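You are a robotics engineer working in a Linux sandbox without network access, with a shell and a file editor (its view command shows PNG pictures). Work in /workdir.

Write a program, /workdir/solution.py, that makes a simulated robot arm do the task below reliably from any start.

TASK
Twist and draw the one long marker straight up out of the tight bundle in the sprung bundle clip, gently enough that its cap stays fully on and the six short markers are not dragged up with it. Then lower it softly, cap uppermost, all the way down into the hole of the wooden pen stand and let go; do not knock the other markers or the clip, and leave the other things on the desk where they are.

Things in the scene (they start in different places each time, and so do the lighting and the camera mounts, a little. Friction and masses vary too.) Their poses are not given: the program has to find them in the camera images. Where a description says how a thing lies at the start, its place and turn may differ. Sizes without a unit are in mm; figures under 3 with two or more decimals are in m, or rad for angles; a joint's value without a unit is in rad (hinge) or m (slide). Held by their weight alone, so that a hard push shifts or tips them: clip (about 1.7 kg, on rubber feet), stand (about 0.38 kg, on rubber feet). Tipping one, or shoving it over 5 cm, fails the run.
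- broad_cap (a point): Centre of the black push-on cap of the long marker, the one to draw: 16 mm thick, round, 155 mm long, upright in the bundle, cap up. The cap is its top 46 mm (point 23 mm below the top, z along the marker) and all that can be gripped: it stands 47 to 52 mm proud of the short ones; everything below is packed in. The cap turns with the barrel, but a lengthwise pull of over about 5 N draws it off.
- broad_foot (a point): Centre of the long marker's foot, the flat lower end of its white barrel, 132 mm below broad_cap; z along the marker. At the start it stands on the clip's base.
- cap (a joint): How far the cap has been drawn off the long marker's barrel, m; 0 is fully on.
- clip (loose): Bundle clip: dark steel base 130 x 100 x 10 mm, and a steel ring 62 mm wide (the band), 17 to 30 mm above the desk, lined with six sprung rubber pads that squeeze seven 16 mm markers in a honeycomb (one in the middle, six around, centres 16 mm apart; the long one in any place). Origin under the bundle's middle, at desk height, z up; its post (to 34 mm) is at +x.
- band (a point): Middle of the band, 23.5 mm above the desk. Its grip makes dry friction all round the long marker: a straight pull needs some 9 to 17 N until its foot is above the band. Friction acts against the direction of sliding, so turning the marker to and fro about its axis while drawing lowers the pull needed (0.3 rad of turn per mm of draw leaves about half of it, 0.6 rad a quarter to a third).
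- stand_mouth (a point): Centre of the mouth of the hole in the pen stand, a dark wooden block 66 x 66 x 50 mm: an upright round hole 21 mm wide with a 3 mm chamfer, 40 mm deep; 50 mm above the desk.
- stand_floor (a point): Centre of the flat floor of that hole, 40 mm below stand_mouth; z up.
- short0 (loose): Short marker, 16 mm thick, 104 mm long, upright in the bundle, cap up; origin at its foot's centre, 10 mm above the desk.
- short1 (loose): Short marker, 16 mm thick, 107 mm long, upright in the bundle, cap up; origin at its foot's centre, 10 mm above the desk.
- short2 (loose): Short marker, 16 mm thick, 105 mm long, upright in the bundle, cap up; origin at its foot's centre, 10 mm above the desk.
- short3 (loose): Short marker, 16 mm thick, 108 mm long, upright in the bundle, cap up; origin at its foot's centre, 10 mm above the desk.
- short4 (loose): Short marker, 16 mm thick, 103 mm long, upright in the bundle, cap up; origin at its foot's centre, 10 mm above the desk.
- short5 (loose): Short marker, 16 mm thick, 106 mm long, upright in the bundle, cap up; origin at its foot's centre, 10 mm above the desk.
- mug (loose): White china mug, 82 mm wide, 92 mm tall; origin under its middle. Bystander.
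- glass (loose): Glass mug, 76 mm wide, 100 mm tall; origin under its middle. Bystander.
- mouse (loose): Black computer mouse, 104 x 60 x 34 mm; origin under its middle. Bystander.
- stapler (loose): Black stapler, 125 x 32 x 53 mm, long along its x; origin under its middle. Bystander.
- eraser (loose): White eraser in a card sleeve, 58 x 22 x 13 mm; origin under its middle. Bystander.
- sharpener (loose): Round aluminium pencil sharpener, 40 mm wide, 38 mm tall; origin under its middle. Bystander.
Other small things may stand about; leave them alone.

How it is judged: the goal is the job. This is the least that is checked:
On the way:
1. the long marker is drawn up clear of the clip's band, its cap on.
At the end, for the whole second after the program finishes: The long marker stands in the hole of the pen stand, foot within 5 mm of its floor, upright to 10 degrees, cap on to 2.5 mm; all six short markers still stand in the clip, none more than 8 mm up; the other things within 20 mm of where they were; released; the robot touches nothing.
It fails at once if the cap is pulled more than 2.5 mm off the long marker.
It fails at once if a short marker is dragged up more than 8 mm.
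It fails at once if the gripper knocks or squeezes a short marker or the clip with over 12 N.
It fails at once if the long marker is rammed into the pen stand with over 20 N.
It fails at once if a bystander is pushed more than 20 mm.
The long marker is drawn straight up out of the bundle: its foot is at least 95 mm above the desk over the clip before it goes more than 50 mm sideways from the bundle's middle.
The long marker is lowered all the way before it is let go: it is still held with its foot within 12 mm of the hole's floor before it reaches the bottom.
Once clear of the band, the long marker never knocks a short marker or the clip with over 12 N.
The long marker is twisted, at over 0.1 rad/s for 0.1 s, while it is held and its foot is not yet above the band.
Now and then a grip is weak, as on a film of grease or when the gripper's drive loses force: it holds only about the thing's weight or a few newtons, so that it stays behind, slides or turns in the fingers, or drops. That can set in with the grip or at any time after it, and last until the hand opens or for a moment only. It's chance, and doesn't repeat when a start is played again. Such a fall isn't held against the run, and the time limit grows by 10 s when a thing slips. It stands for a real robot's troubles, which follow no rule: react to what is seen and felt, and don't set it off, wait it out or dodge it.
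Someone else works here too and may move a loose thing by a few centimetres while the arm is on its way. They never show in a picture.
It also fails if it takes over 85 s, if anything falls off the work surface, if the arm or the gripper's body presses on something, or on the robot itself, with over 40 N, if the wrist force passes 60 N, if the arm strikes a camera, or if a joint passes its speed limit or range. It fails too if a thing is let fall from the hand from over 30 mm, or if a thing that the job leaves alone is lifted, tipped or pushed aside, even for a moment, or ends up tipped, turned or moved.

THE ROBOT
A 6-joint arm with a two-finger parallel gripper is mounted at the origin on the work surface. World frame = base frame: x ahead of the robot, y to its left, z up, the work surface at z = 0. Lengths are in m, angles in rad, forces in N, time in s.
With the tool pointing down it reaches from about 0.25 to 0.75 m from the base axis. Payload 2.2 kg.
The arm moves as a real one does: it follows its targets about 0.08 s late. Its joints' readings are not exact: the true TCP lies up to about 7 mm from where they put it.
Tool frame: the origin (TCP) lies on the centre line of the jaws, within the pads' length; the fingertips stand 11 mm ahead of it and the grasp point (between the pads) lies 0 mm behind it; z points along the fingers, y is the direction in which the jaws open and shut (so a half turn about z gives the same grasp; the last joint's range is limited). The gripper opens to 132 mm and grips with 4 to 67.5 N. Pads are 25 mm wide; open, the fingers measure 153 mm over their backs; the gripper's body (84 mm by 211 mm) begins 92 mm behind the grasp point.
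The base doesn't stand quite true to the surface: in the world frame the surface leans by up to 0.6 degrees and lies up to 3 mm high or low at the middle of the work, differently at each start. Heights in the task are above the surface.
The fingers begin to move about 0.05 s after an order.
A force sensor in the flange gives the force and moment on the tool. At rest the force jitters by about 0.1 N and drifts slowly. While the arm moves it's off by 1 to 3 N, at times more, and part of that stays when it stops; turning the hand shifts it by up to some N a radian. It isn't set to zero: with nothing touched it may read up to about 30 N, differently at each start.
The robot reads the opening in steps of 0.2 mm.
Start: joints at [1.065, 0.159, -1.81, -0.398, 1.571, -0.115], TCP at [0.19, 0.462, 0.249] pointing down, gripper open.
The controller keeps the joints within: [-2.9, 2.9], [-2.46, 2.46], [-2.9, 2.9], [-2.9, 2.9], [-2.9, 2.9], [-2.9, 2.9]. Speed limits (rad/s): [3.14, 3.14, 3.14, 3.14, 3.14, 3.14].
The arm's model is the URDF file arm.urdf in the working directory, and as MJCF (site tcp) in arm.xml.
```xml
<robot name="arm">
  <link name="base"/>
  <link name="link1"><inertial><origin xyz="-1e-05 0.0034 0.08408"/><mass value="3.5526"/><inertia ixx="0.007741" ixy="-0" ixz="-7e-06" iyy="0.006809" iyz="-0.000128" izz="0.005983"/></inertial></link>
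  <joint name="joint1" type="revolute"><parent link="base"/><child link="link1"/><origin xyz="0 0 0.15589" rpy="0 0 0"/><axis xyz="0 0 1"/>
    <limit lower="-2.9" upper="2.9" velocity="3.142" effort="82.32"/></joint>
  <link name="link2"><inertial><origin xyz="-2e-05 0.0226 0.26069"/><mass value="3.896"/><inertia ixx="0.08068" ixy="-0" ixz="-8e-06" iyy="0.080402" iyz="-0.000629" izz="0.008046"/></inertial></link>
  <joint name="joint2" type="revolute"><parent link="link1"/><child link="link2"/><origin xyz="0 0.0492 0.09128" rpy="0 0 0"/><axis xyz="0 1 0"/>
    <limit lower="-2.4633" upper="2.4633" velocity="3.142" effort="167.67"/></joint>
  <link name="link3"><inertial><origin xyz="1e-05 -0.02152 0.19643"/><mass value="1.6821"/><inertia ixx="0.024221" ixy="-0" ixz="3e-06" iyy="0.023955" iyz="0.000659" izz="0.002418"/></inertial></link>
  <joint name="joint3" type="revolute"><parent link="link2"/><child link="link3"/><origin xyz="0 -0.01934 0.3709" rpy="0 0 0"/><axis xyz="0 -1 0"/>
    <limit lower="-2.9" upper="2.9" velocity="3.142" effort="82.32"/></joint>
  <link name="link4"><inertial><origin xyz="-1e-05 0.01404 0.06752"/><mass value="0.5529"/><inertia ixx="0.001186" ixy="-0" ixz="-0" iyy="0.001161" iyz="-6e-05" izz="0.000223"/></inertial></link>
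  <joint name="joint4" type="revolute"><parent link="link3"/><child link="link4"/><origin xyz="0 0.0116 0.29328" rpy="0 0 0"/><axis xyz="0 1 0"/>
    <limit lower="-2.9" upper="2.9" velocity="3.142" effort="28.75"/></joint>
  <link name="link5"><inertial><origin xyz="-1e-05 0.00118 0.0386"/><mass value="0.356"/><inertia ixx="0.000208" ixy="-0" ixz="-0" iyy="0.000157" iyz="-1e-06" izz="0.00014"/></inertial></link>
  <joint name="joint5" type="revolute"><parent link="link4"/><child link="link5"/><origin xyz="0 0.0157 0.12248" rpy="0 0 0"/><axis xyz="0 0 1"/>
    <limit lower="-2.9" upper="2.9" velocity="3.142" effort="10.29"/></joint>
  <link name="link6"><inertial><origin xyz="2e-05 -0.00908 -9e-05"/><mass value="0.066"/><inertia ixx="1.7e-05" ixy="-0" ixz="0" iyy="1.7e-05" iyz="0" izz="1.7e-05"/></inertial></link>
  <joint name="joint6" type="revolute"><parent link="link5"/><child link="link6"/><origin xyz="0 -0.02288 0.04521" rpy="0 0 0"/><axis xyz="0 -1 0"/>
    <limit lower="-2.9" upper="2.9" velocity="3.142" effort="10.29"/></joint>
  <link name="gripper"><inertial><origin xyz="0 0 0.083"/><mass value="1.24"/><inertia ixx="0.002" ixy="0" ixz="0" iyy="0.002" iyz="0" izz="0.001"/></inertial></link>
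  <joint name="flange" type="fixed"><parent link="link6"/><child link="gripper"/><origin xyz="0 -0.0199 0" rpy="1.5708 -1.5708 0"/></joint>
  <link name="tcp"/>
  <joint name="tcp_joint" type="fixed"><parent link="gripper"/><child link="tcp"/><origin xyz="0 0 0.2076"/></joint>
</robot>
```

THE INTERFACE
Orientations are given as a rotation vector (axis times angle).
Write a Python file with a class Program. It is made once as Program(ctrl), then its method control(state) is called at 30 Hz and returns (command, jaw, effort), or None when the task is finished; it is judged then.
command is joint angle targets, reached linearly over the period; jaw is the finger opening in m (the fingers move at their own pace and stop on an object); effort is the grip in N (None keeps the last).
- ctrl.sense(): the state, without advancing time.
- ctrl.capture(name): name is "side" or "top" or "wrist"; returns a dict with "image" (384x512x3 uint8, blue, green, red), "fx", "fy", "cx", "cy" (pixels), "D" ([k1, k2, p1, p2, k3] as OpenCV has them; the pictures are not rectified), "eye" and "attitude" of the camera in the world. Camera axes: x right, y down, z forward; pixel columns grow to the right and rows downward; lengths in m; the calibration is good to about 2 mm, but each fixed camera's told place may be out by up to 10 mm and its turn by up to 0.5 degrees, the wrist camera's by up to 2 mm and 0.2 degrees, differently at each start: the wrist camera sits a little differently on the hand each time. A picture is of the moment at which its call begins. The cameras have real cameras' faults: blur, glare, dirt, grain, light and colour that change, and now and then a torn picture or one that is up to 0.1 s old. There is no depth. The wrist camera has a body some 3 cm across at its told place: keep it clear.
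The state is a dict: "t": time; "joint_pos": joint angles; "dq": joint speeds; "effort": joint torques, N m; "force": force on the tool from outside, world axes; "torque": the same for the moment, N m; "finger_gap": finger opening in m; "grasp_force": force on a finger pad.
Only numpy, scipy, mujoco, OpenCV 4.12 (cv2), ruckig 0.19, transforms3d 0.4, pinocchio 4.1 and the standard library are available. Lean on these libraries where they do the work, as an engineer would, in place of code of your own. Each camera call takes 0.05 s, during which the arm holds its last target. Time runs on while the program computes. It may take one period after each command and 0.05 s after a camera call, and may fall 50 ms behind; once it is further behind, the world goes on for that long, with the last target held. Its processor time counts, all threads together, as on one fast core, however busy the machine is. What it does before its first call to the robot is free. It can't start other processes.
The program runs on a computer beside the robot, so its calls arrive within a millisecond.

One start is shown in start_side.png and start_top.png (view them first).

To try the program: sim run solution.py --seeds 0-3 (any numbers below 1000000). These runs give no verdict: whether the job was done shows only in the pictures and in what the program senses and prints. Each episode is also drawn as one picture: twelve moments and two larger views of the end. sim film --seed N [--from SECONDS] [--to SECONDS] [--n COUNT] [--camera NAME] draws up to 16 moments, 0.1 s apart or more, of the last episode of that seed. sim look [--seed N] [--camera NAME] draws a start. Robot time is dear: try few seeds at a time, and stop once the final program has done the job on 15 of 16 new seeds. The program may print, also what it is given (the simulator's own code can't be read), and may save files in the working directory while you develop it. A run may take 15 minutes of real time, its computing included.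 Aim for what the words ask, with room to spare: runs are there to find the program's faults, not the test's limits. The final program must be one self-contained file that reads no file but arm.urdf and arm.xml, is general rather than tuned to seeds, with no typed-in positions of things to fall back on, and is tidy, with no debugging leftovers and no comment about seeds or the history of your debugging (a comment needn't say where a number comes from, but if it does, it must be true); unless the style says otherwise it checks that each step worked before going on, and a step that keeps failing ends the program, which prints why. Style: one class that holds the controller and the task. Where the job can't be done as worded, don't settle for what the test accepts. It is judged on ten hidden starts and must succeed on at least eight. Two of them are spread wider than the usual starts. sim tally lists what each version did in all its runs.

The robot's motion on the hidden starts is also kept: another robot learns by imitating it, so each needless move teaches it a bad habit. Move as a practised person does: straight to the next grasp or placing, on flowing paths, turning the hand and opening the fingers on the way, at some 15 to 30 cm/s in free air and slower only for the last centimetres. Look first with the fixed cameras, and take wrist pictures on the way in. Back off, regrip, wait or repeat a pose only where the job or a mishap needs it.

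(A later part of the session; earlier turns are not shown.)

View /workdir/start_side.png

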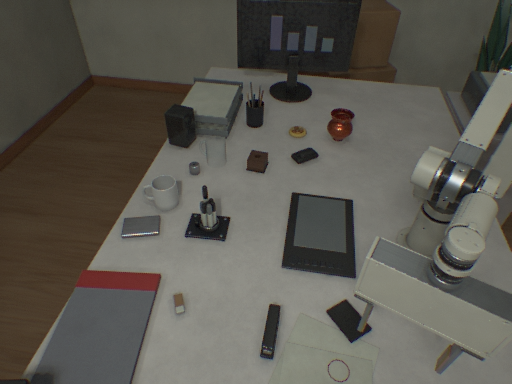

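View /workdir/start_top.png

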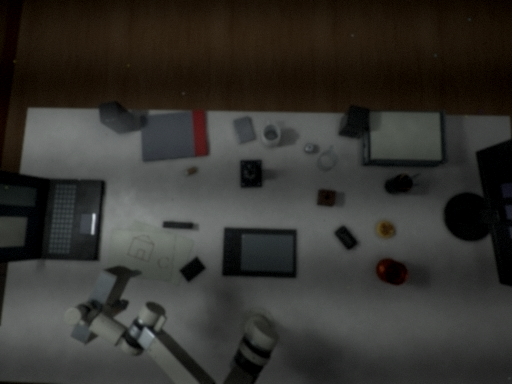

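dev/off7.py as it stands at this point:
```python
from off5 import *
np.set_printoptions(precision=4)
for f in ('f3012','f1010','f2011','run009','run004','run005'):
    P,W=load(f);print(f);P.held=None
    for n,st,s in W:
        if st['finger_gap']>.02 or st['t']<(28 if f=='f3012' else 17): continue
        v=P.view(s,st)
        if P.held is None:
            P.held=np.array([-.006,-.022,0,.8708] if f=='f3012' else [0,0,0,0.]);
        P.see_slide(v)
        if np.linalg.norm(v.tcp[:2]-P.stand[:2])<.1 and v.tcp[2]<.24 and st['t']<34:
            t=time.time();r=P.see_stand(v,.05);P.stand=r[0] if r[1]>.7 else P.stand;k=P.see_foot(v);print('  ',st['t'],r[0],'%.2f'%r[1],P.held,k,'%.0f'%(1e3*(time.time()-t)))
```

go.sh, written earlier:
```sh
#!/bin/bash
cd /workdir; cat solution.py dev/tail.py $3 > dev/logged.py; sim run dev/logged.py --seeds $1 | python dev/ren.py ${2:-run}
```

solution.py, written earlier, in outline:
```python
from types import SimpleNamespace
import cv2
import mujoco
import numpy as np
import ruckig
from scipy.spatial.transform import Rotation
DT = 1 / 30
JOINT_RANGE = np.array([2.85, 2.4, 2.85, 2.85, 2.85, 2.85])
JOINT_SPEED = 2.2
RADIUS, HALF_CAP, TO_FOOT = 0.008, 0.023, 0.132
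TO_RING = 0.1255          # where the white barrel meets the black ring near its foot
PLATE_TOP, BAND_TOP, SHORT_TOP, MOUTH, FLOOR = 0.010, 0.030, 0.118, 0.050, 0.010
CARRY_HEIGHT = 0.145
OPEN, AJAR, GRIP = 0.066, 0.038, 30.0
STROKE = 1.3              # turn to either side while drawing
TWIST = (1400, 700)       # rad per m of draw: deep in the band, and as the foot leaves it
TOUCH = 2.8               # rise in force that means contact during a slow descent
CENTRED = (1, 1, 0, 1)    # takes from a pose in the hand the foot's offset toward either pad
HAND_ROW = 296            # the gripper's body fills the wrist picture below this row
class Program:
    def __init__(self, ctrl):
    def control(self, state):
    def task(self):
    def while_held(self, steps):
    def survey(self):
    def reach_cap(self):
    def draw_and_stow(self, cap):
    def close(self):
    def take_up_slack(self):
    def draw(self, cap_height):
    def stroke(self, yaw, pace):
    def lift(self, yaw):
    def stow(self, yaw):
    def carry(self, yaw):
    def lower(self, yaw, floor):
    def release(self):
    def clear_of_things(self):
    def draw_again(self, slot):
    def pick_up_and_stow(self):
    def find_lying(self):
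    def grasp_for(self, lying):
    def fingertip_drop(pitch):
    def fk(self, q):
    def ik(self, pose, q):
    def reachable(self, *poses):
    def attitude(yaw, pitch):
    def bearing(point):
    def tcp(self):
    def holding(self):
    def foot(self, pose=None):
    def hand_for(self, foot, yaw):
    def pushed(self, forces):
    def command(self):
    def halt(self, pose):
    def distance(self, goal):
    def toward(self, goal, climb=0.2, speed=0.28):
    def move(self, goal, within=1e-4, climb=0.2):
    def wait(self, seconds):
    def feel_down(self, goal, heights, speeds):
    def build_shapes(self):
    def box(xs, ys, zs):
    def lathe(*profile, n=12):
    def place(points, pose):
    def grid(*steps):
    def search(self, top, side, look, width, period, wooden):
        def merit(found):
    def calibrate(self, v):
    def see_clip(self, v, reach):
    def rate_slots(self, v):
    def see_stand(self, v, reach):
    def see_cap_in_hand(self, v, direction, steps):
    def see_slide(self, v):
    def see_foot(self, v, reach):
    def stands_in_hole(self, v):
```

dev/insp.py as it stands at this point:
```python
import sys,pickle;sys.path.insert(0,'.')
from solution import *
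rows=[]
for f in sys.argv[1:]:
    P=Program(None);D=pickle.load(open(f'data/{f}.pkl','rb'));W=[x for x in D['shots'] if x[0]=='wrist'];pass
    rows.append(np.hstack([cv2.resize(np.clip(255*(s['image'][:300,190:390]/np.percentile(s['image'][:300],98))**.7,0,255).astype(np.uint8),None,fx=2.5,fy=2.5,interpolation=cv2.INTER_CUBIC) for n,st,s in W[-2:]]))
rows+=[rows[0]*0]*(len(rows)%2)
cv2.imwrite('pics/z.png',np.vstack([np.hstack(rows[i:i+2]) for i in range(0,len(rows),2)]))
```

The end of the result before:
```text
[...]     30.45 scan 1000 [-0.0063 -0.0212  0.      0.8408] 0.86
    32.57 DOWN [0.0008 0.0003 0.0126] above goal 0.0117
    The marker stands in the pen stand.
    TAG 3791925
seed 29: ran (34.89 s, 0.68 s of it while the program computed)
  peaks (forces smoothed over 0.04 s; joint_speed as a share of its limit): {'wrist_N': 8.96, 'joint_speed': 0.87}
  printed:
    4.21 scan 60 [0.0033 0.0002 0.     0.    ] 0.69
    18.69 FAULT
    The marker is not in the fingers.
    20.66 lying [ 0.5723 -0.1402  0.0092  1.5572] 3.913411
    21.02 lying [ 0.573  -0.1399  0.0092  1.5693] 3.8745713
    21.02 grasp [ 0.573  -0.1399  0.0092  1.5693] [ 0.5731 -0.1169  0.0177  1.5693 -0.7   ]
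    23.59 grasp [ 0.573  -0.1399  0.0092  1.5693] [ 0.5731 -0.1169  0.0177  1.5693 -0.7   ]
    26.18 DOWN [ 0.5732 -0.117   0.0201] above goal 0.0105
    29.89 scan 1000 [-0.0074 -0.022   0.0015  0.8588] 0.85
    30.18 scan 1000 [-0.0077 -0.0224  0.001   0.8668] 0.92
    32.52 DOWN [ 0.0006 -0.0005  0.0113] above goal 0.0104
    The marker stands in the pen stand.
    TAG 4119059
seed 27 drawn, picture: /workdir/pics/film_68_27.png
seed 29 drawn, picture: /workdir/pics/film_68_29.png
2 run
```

```bash
cd /workdir && md5sum solution.py && sim run solution.py --seeds 100-103
```

```text
3c7096ecc8da8ff1b25204fcca95d2a1  solution.py
seed 100: ran (35.72 s, 1.13 s of it while the program computed)
  peaks (forces smoothed over 0.04 s; joint_speed as a share of its limit): {'wrist_N': 4.06, 'joint_speed': 0.86}
  printed:
    Stopped: the fallen marker cannot be found.
seed 101: ran (24.77 s, 0.32 s of it while the program computed)
  peaks (forces smoothed over 0.04 s; joint_speed as a share of its limit): {'wrist_N': 4.95, 'joint_speed': 0.87}
  printed:
    The marker stands in the pen stand.
seed 102: ran (25.01 s, 0.33 s of it while the program computed)
  peaks (forces smoothed over 0.04 s; joint_speed as a share of its limit): {'wrist_N': 4.72, 'joint_speed': 0.86}; upsets: ['stand was moved 26 mm at 19.7 s']
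  printed:
    The marker stands in the pen stand.
seed 103: ran (26.13 s, 0.35 s of it while the program computed)
  peaks (forces smoothed over 0.04 s; joint_speed as a share of its limit): {'wrist_N': 3.69, 'joint_speed': 0.86}; upsets: ['stand was moved 18 mm at 21.0 s']
  printed:
    The marker stands in the pen stand.
seed 100 drawn, picture: /workdir/pics/film_72_100.png
seed 101 drawn, picture: /workdir/pics/film_72_101.png
seed 102 drawn, picture: /workdir/pics/film_72_102.png
seed 103 drawn, picture: /workdir/pics/film_72_103.png
4 run
```

View /workdir/pics/film_72_100.png

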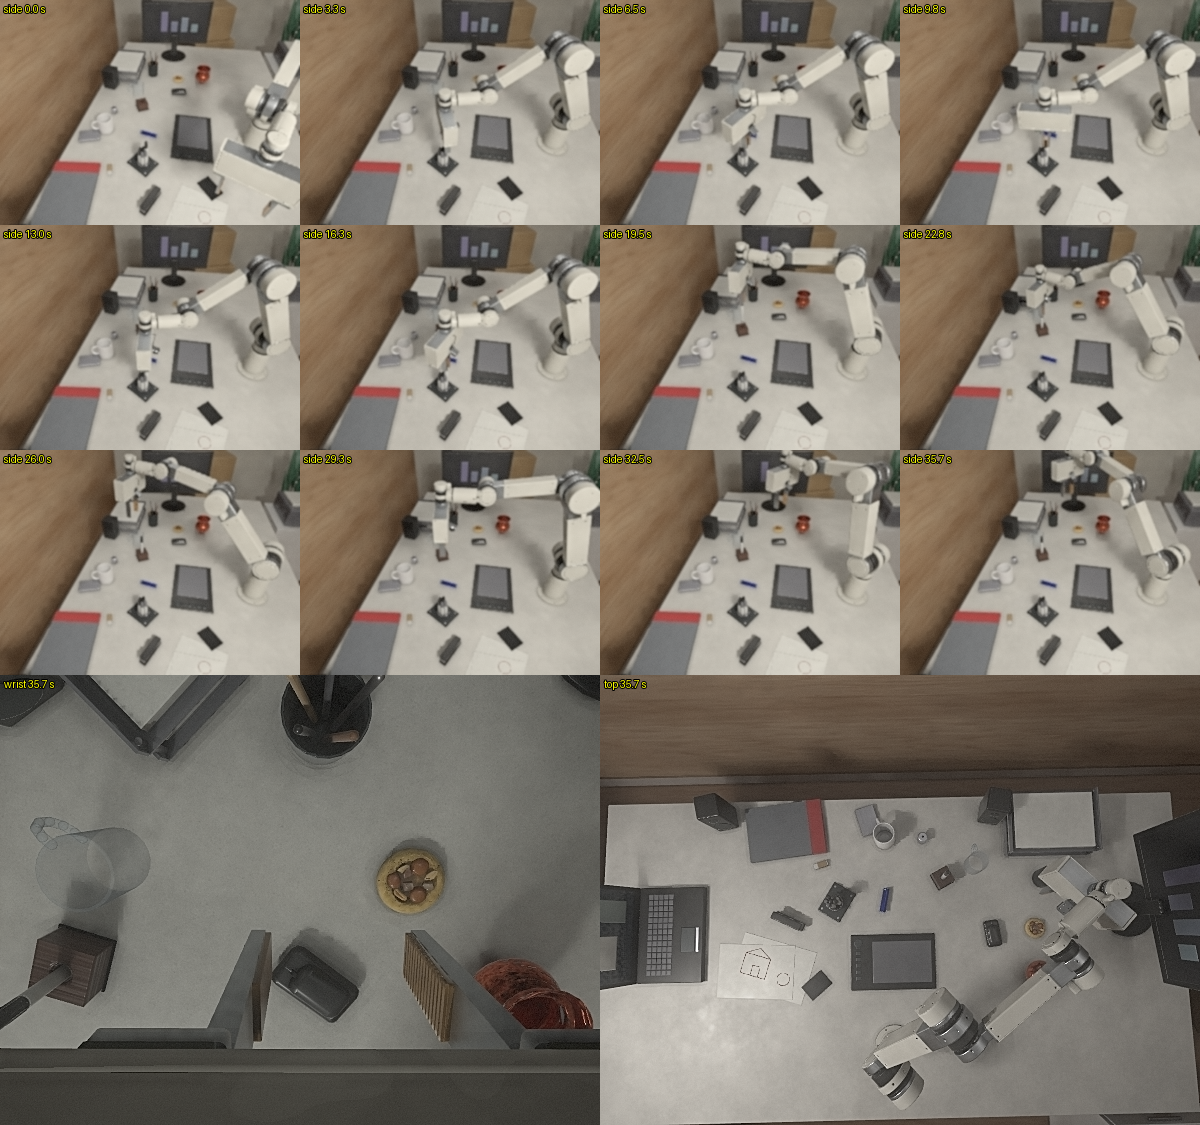

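```bash
cd /workdir && cat > dev/stop_tail.py <<'E'

_R = Program
class Program(_R):
    def pick_up_and_stow(s):
        raise RuntimeError('dev stop')
        yield
E
dev/go.sh 100 run dev/stop_tail.py | grep -v '  slide\| clip \| slot\|search'; cat > dev/ov3.py <<'E'
import sys,pickle;sys.path.insert(0,'/workdir')
from solution import *
ims=[]
for f in sys.argv[1:]:
    D=pickle.load(open(f'data/{f}.pkl','rb'));W=[x for x in D['shots'] if x[0]=='wrist']
    P=Program(None);P.view(W[0][2],W[0][1]);P.mount=D['mount'];P.stand=D['stand']
    w=W[-1];v=P.view(w[2],w[1]);floor=P.stand[:3]+[0,0,FLOOR]
    c=P.pixels(v,floor+[0,0,.09]).astype(int)-[50,60]
    im=cv2.resize(w[2]['image'][c[1]:c[1]+120,c[0]:c[0]+100],None,fx=3,fy=3,interpolation=cv2.INTER_CUBIC)
    for p in P.pixels(v,np.vstack([floor+np.outer([.04,.06,.1,.115,.145],[0,0,1]),P.place(P.lathe((.022,MOUTH)),P.stand)])): cv2.circle(im,tuple(((p+.5-c)*3).astype(int)),2,(0,0,255),-1)
    cv2.putText(im,'%s %s'%(f,P.stands_in_hole(v)),(3,16),0,.6,(0,255,0),2);ims.append(im)
ims+=[ims[0]*0]*(-len(ims)%6)
cv2.imwrite('pics/z.png',np.vstack([np.hstack(ims[i:i+6]) for i in range(0,len(ims),6)]))
E
python dev/ov3.py run100 run020 run021 run022 run023 run024 f1010 f1017 f1025 f2011 f2026 f3012 f3015 f3016 f3027 f3029
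```

View /workdir/pics/z.png

```text
seed 100: ran (25.37 s, 0.47 s of it while the program computed)
  peaks (forces smoothed over 0.04 s; joint_speed as a share of its limit): {'wrist_N': 3.93, 'joint_speed': 0.86}
  printed:
    4.43 scan 60 [0.0033 0.0002 0.     0.    ] 0.60
    19.65 stand [ 0.6359 -0.2077 -0.0015  0.4799] 0.96
    19.97 stand [ 0.6357 -0.2071 -0.0018  0.4849] 0.99
    20.42 stand [ 0.6357 -0.206  -0.0004  0.4875] 1.00
    20.42 scan 40 [0.0038 0.0002 0.     0.004 ] 0.57
    20.70 stand [ 0.6357 -0.206   0.0002  0.4896] 1.00
    20.70 scan 40 [0.0038 0.0002 0.     0.004 ] 0.64
    23.08 DOWN [ 0.001  -0.0005  0.0112] above goal 0.0102
    23.08 stand [ 0.6359 -0.206   0.001   0.488 ] 0.99
    Stopped: dev stop.
    TAG 4178233
seed 100 drawn, picture: /workdir/pics/film_73_100.png
1 run
Traceback (most recent call last):
  File "/workdir/dev/ov3.py", line 9, in <module>
    im=cv2.resize(w[2]['image'][c[1]:c[1]+120,c[0]:c[0]+100],None,fx=3,fy=3,interpolation=cv2.INTER_CUBIC)
cv2.error: OpenCV(4.12.0) /io/opencv/modules/imgproc/src/resize.cpp:4208: error: (-215:Assertion failed) !ssize.empty() in function 'resize'
```

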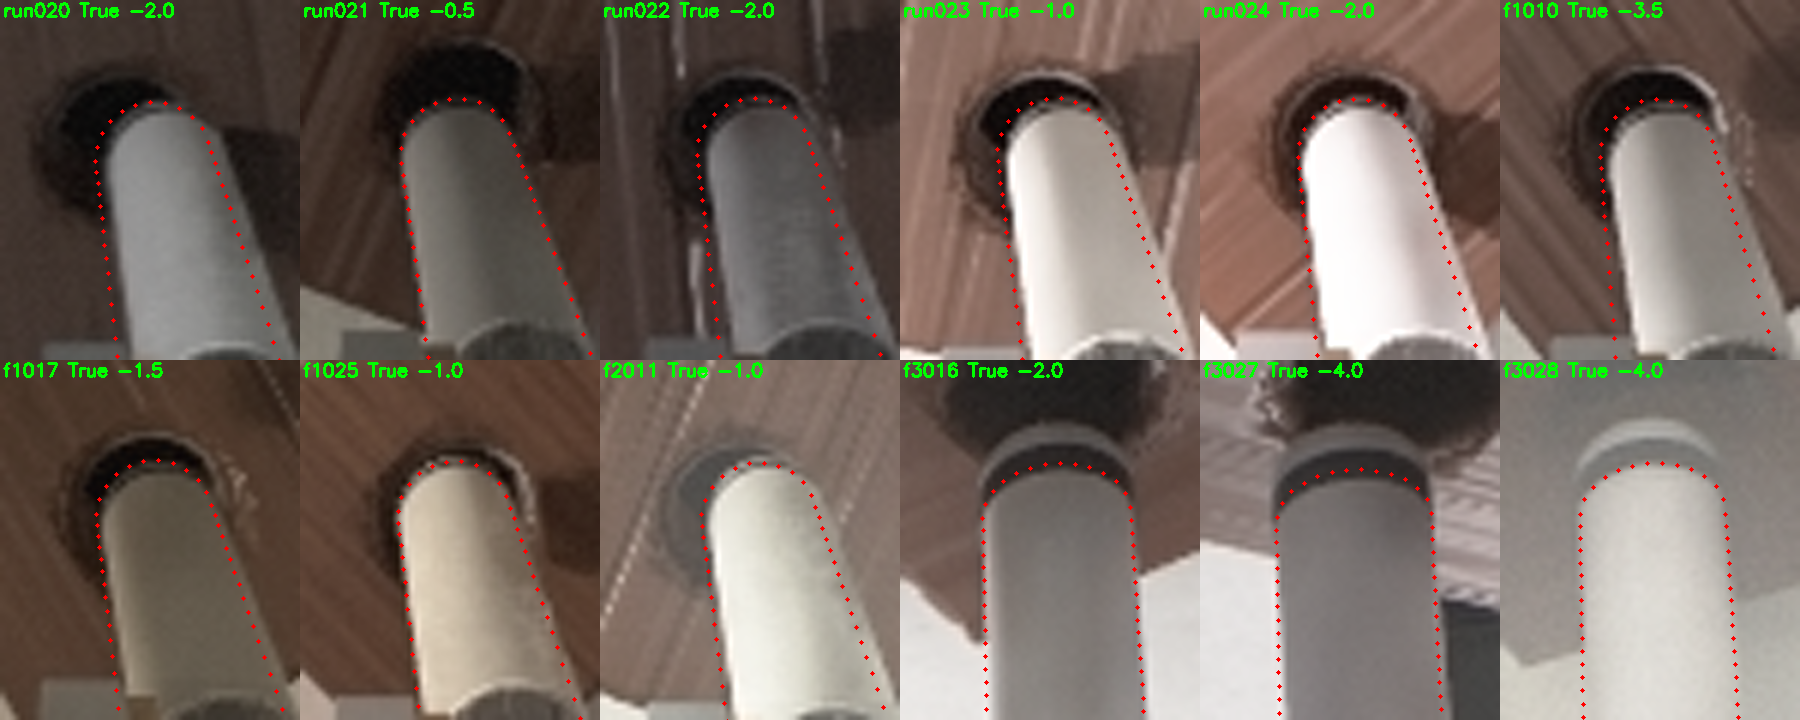

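```bash
cd /workdir && cat > dev/ov3.py <<'E'
import sys,pickle;sys.path.insert(0,'/workdir')
from solution import *
ims=[]
for f in sys.argv[1:]:
    D=pickle.load(open(f'data/{f}.pkl','rb'));W=[x for x in D['shots'] if x[0]=='wrist']
    P=Program(None);P.view(W[0][2],W[0][1]);P.mount=D['mount'];P.stand=D['stand']
    k=max(i for i,w in enumerate(W) if w[1]['finger_gap']<.02)+1
    w=W[min(k,len(W)-1)];v=P.view(w[2],w[1]);floor=P.stand[:3]+[0,0,FLOOR]
    c=P.pixels(v,floor+[0,0,.08]).astype(int)-[50,70]
    im=cv2.resize(cv2.warpAffine(w[2]['image'],np.c_[np.eye(2),-c],(100,140)),None,fx=3,fy=3,interpolation=cv2.INTER_CUBIC)
    for p in P.pixels(v,np.vstack([floor+np.outer([.04,.06,.1,.115,.145],[0,0,1]),P.place(P.lathe((.022,MOUTH)),P.stand)])): cv2.circle(im,tuple(((p+.5-c)*3).astype(int)),2,(0,0,255),-1)
    cv2.putText(im,'%s %s'%(f,P.stands_in_hole(v)),(3,16),0,.6,(0,255,0),2);ims.append(im)
ims+=[ims[0]*0]*(-len(ims)%6)
cv2.imwrite('pics/z.png',np.vstack([np.hstack(ims[i:i+6]) for i in range(0,len(ims),6)]))
E
python dev/ov3.py run100 run020 run021 run022 run023 run024 f1010 f1017 f1025 f2011 f2026 f3012 f3015 f3016 f3027 f3029
```

View /workdir/pics/z.png

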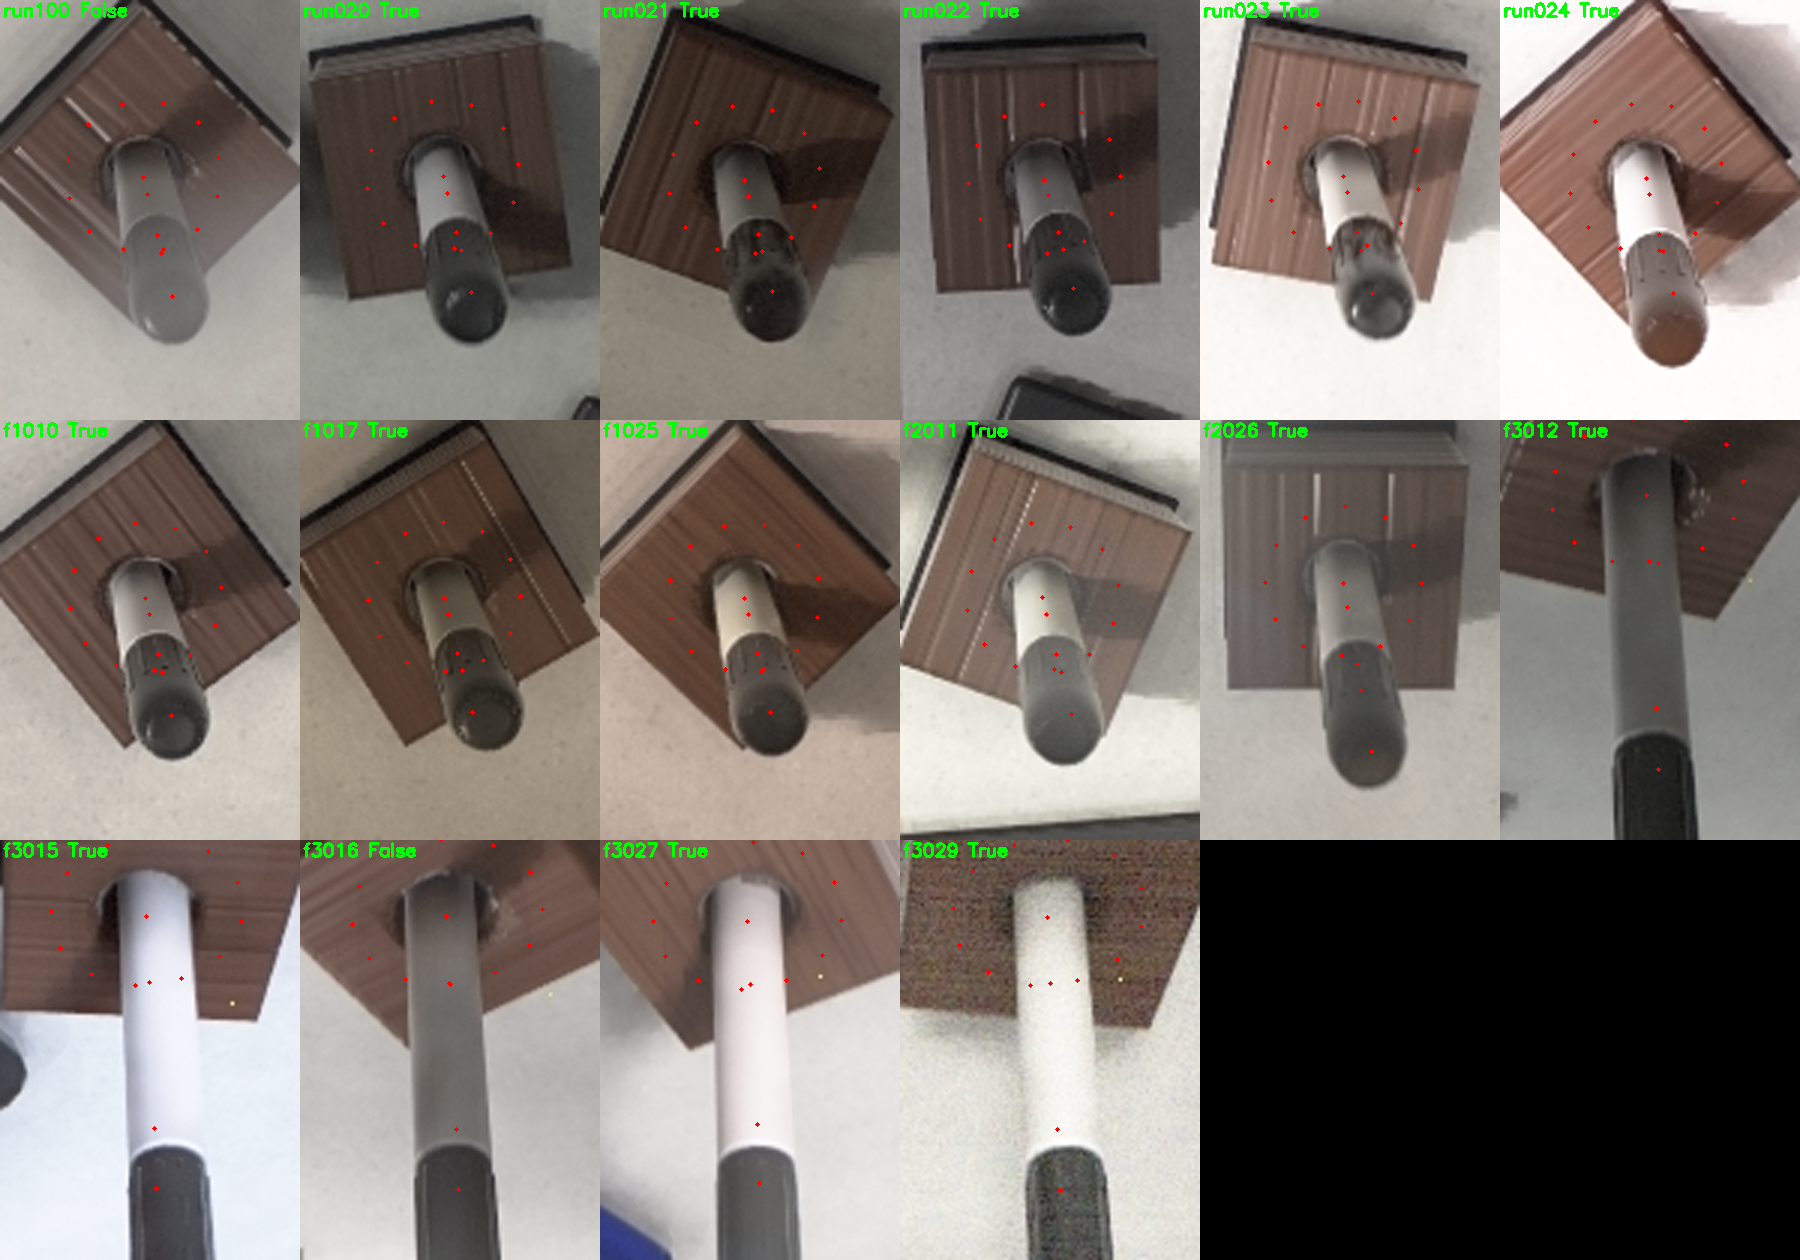

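```bash
cd /workdir && cat > dev/off7.py <<'E'
import sys,pickle,glob;sys.path.insert(0,'/workdir')
from solution import *
np.set_printoptions(precision=2,suppress=True,linewidth=190)
def cues(self,v):
    floor = self.stand[:3] + [0, 0, FLOOR]
    rim = self.pixels(v, self.place(self.lathe((0.022, MOUTH)), self.stand))
    if self.sample(v.free,rim[None]).mean()<.5: return None
    lean = np.linspace(-0.14, 0.14, 29)
    axes = self.grid(lean, lean, [1])
    pose,seen=self.scan(v,self.cap,1,np.c_[floor+TO_FOOT*axes,np.zeros(len(axes))],lambda d:d>-.3)
    red=cv2.blur(np.log(v.colour[...,2]/v.colour[...,1]),(3,3))
    at=self.pixels(v,floor+np.outer(np.linspace(.04,.11,15),(pose[:3]-floor)/TO_FOOT))
    wood=np.median(self.sample(red,rim[None]));r=self.sample(red,at[None])[0]
    return np.array([seen,wood,np.sort(r)[-3],wood-np.sort(r)[-3],self.stands_in_hole(v)])
if __name__=='__main__':
  for f in 'run100 run020 run021 run022 run023 run024 f1010 f1017 f1025 f2011 f2026 f3012 f3015 f3016 f3027 f3029 f3028 f3013 f3014'.split():
    D=pickle.load(open(f'data/{f}.pkl','rb'));W=[x for x in D['shots'] if x[0]=='wrist']
    P=Program(None);P.view(W[0][2],W[0][1]);P.mount=D['mount'];P.stand=D['stand']
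    k=max(i for i,w in enumerate(W) if w[1]['finger_gap']<.02)+1
    if k<len(W) and f not in ('f3013','f3014'): print('FULL ',f,cues(P,P.view(W[k][2],W[k][1])))
    for w in W[1:k]:
        if w[1]['finger_gap']>.03:
            c=cues(P,P.view(w[2],w[1]))
            if c is not None: print('      empty',f,'%.1f'%w[1]['t'],c)
  for f in sorted(glob.glob('data/ex*')):
    D=pickle.load(open(f,'rb'));P=Program(None);P.stand=np.r_[D['stand'][:2],0,D['stand'][2]];P.view(D['log'][0][2],D['log'][0][1]);P.stand=P.see_stand(P.view(D['log'][7][2],D['log'][7][1]),.05)[0]
    for n,st,s in D['log'][5:]:
        v=P.view(s,st);print('      empty',f,v.tcp-P.stand[:3],cues(P,v))
E
python dev/off7.py 2>&1 | sort
```

```text
      empty data/ex000.pkl [0.   0.01 0.2 ] [0.28 0.23 0.21 0.02 0.  ]
      empty data/ex000.pkl [0.   0.01 0.24] [0.41 0.22 0.21 0.01 0.  ]
      empty data/ex000.pkl [0.   0.09 0.28] [ 0.29  0.2  -0.08  0.28  0.  ]
      empty data/ex001.pkl [-0.01  0.01  0.2 ] [0.34 0.16 0.02 0.14 0.  ]
      empty data/ex001.pkl [-0.01  0.01  0.24] [0.58 0.18 0.13 0.05 0.  ]
      empty data/ex001.pkl [-0.02 -0.07  0.28] [0.62 0.18 0.17 0.01 0.  ]
      empty data/ex002.pkl [-0.    0.02  0.2 ] [ 0.32  0.19  0.2  -0.01  0.  ]
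      empty data/ex002.pkl [-0.    0.02  0.24] [ 0.34  0.17  0.19 -0.02  0.  ]
      empty data/ex002.pkl [-0.02  0.1   0.28] [ 0.13  0.19  0.2  -0.01  0.  ]
      empty data/ex003.pkl [ 0.01 -0.02  0.2 ] [0.32 0.25 0.11 0.14 0.  ]
      empty data/ex003.pkl [ 0.01 -0.02  0.24] [0.54 0.25 0.06 0.18 0.  ]
      empty data/ex003.pkl [ 0.02 -0.1   0.28] [0.55 0.22 0.11 0.11 0.  ]
      empty data/ex004.pkl [-0.    0.01  0.2 ] [ 0.3   0.21  0.27 -0.06  0.  ]
      empty data/ex004.pkl [-0.    0.01  0.24] [ 0.48  0.21  0.24 -0.03  0.  ]
      empty data/ex004.pkl [-0.    0.09  0.28] [ 0.39  0.23  0.32 -0.09  0.  ]
      empty data/ex005.pkl [-0.01  0.01  0.2 ] [ 0.31  0.25  0.26 -0.    0.  ]
      empty data/ex005.pkl [-0.01  0.01  0.24] [0.39 0.25 0.03 0.22 0.  ]
      empty data/ex005.pkl [-0.02 -0.07  0.28] [ 0.72  0.24 -0.    0.24  0.  ]
      empty f2011 19.8 [ 0.15  0.2   0.29 -0.09  0.  ]
      empty f2011 19.9 [ 0.14  0.2   0.28 -0.08  0.  ]
      empty f2011 2.2 [ 0.15  0.23  0.24 -0.01  0.  ]
      empty f3012 21.0 [0.33 0.21 0.2  0.01 0.  ]
      empty f3012 21.1 [0.35 0.2  0.18 0.02 0.  ]
      empty f3012 21.8 [ 0.3  0.2  0.2 -0.   0. ]
      empty f3012 22.2 [ 0.3   0.19  0.19 -0.    0.  ]
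      empty f3012 3.4 [0.09 0.2  0.2  0.   0.  ]
      empty f3013 3.0 [ 0.46  0.25  0.32 -0.07  0.  ]
      empty f3013 3.3 [ 0.08  0.25  0.39 -0.14  0.  ]
      empty f3013 3.7 [ 0.07  0.25  0.33 -0.08  0.  ]
      empty f3013 4.1 [ 0.    0.25  0.25 -0.01  0.  ]
      empty f3014 21.7 [0.43 0.16 0.05 0.11 0.  ]
      empty f3014 21.8 [0.45 0.16 0.08 0.09 0.  ]
      empty f3014 22.5 [0.4  0.19 0.04 0.14 0.  ]
      empty f3014 22.8 [0.44 0.21 0.09 0.12 0.  ]
      empty f3014 3.0 [0.41 0.19 0.1  0.08 0.  ]
      empty f3014 3.2 [ 0.23  0.19  0.2  -0.01  0.  ]
      empty f3014 3.5 [ 0.1   0.18  0.2  -0.02  0.  ]
      empty f3014 4.0 [ 0.34  0.19  0.19 -0.    0.  ]
      empty f3014 4.6 [ 0.    0.19  0.2  -0.01  0.  ]
      empty f3015 20.8 [ 0.16  0.22  0.23 -0.    0.  ]
      empty f3015 20.9 [ 0.16  0.22  0.23 -0.01  0.  ]
      empty f3015 21.6 [ 0.19  0.22  0.23 -0.01  0.  ]
      empty f3015 22.0 [ 0.2   0.22  0.23 -0.01  0.  ]
      empty f3016 18.8 [ 0.14  0.21  0.26 -0.05  0.  ]
      empty f3016 18.9 [ 0.15  0.21  0.25 -0.04  0.  ]
      empty f3016 19.6 [ 0.36  0.23  0.26 -0.03  0.  ]
      empty f3016 20.0 [ 0.35  0.23  0.26 -0.02  0.  ]
      empty f3027 20.9 [0.36 0.2  0.19 0.01 0.  ]
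      empty f3027 20.9 [0.36 0.2  0.19 0.01 0.  ]
      empty f3027 21.6 [0.33 0.21 0.2  0.   0.  ]
      empty f3027 22.0 [ 0.33  0.21  0.21 -0.    0.  ]
      empty f3027 24.2 [0.01 0.19 0.12 0.06 0.  ]
      empty f3027 3.1 [0.13 0.15 0.13 0.02 0.  ]
      empty f3027 3.3 [0.2  0.13 0.13 0.01 0.  ]
      empty f3028 19.6 [ 0.06  0.16  0.16 -0.    0.  ]
      empty f3028 19.6 [ 0.06  0.16  0.17 -0.01  0.  ]
      empty f3028 20.3 [ 0.07  0.16  0.16 -0.    0.  ]
      empty f3029 19.9 [ 0.16  0.22  0.23 -0.02  0.  ]
      empty f3029 19.9 [ 0.17  0.22  0.22 -0.    0.  ]
      empty f3029 20.7 [ 0.19  0.2   0.3  -0.1   0.  ]
      empty f3029 21.0 [ 0.19  0.2   0.22 -0.02  0.  ]
      empty run023 2.5 [0.   0.13 0.02 0.1  0.  ]
      empty run024 2.9 [ 0.08  0.23  0.62 -0.4   0.  ]
      empty run024 3.1 [ 0.08  0.21  0.27 -0.06  0.  ]
      empty run024 3.4 [ 0.    0.2   0.33 -0.13  0.  ]
FULL  f1010 [0.68 0.23 0.08 0.15 1.  ]
FULL  f1017 [0.54 0.28 0.14 0.13 1.  ]
FULL  f1025 [0.54 0.32 0.12 0.2  1.  ]
FULL  f2011 [0.54 0.16 0.02 0.13 1.  ]
FULL  f2026 [0.55 0.09 0.04 0.05 1.  ]
FULL  f3012 [0.88 0.19 0.03 0.15 1.  ]
FULL  f3015 [ 0.87  0.24 -0.01  0.25  1.  ]
FULL  f3016 [0.82 0.24 0.06 0.18 0.  ]
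FULL  f3027 [0.83 0.23 0.04 0.19 1.  ]
FULL  f3029 [0.78 0.2  0.01 0.19 1.  ]
FULL  run020 [0.62 0.19 0.03 0.16 1.  ]
FULL  run021 [0.6  0.25 0.1  0.15 1.  ]
FULL  run022 [0.58 0.2  0.08 0.12 1.  ]
FULL  run023 [0.53 0.22 0.12 0.1  1.  ]
FULL  run024 [0.6  0.29 0.11 0.18 1.  ]
FULL  run100 [0.29 0.14 0.06 0.08 0.  ]
```

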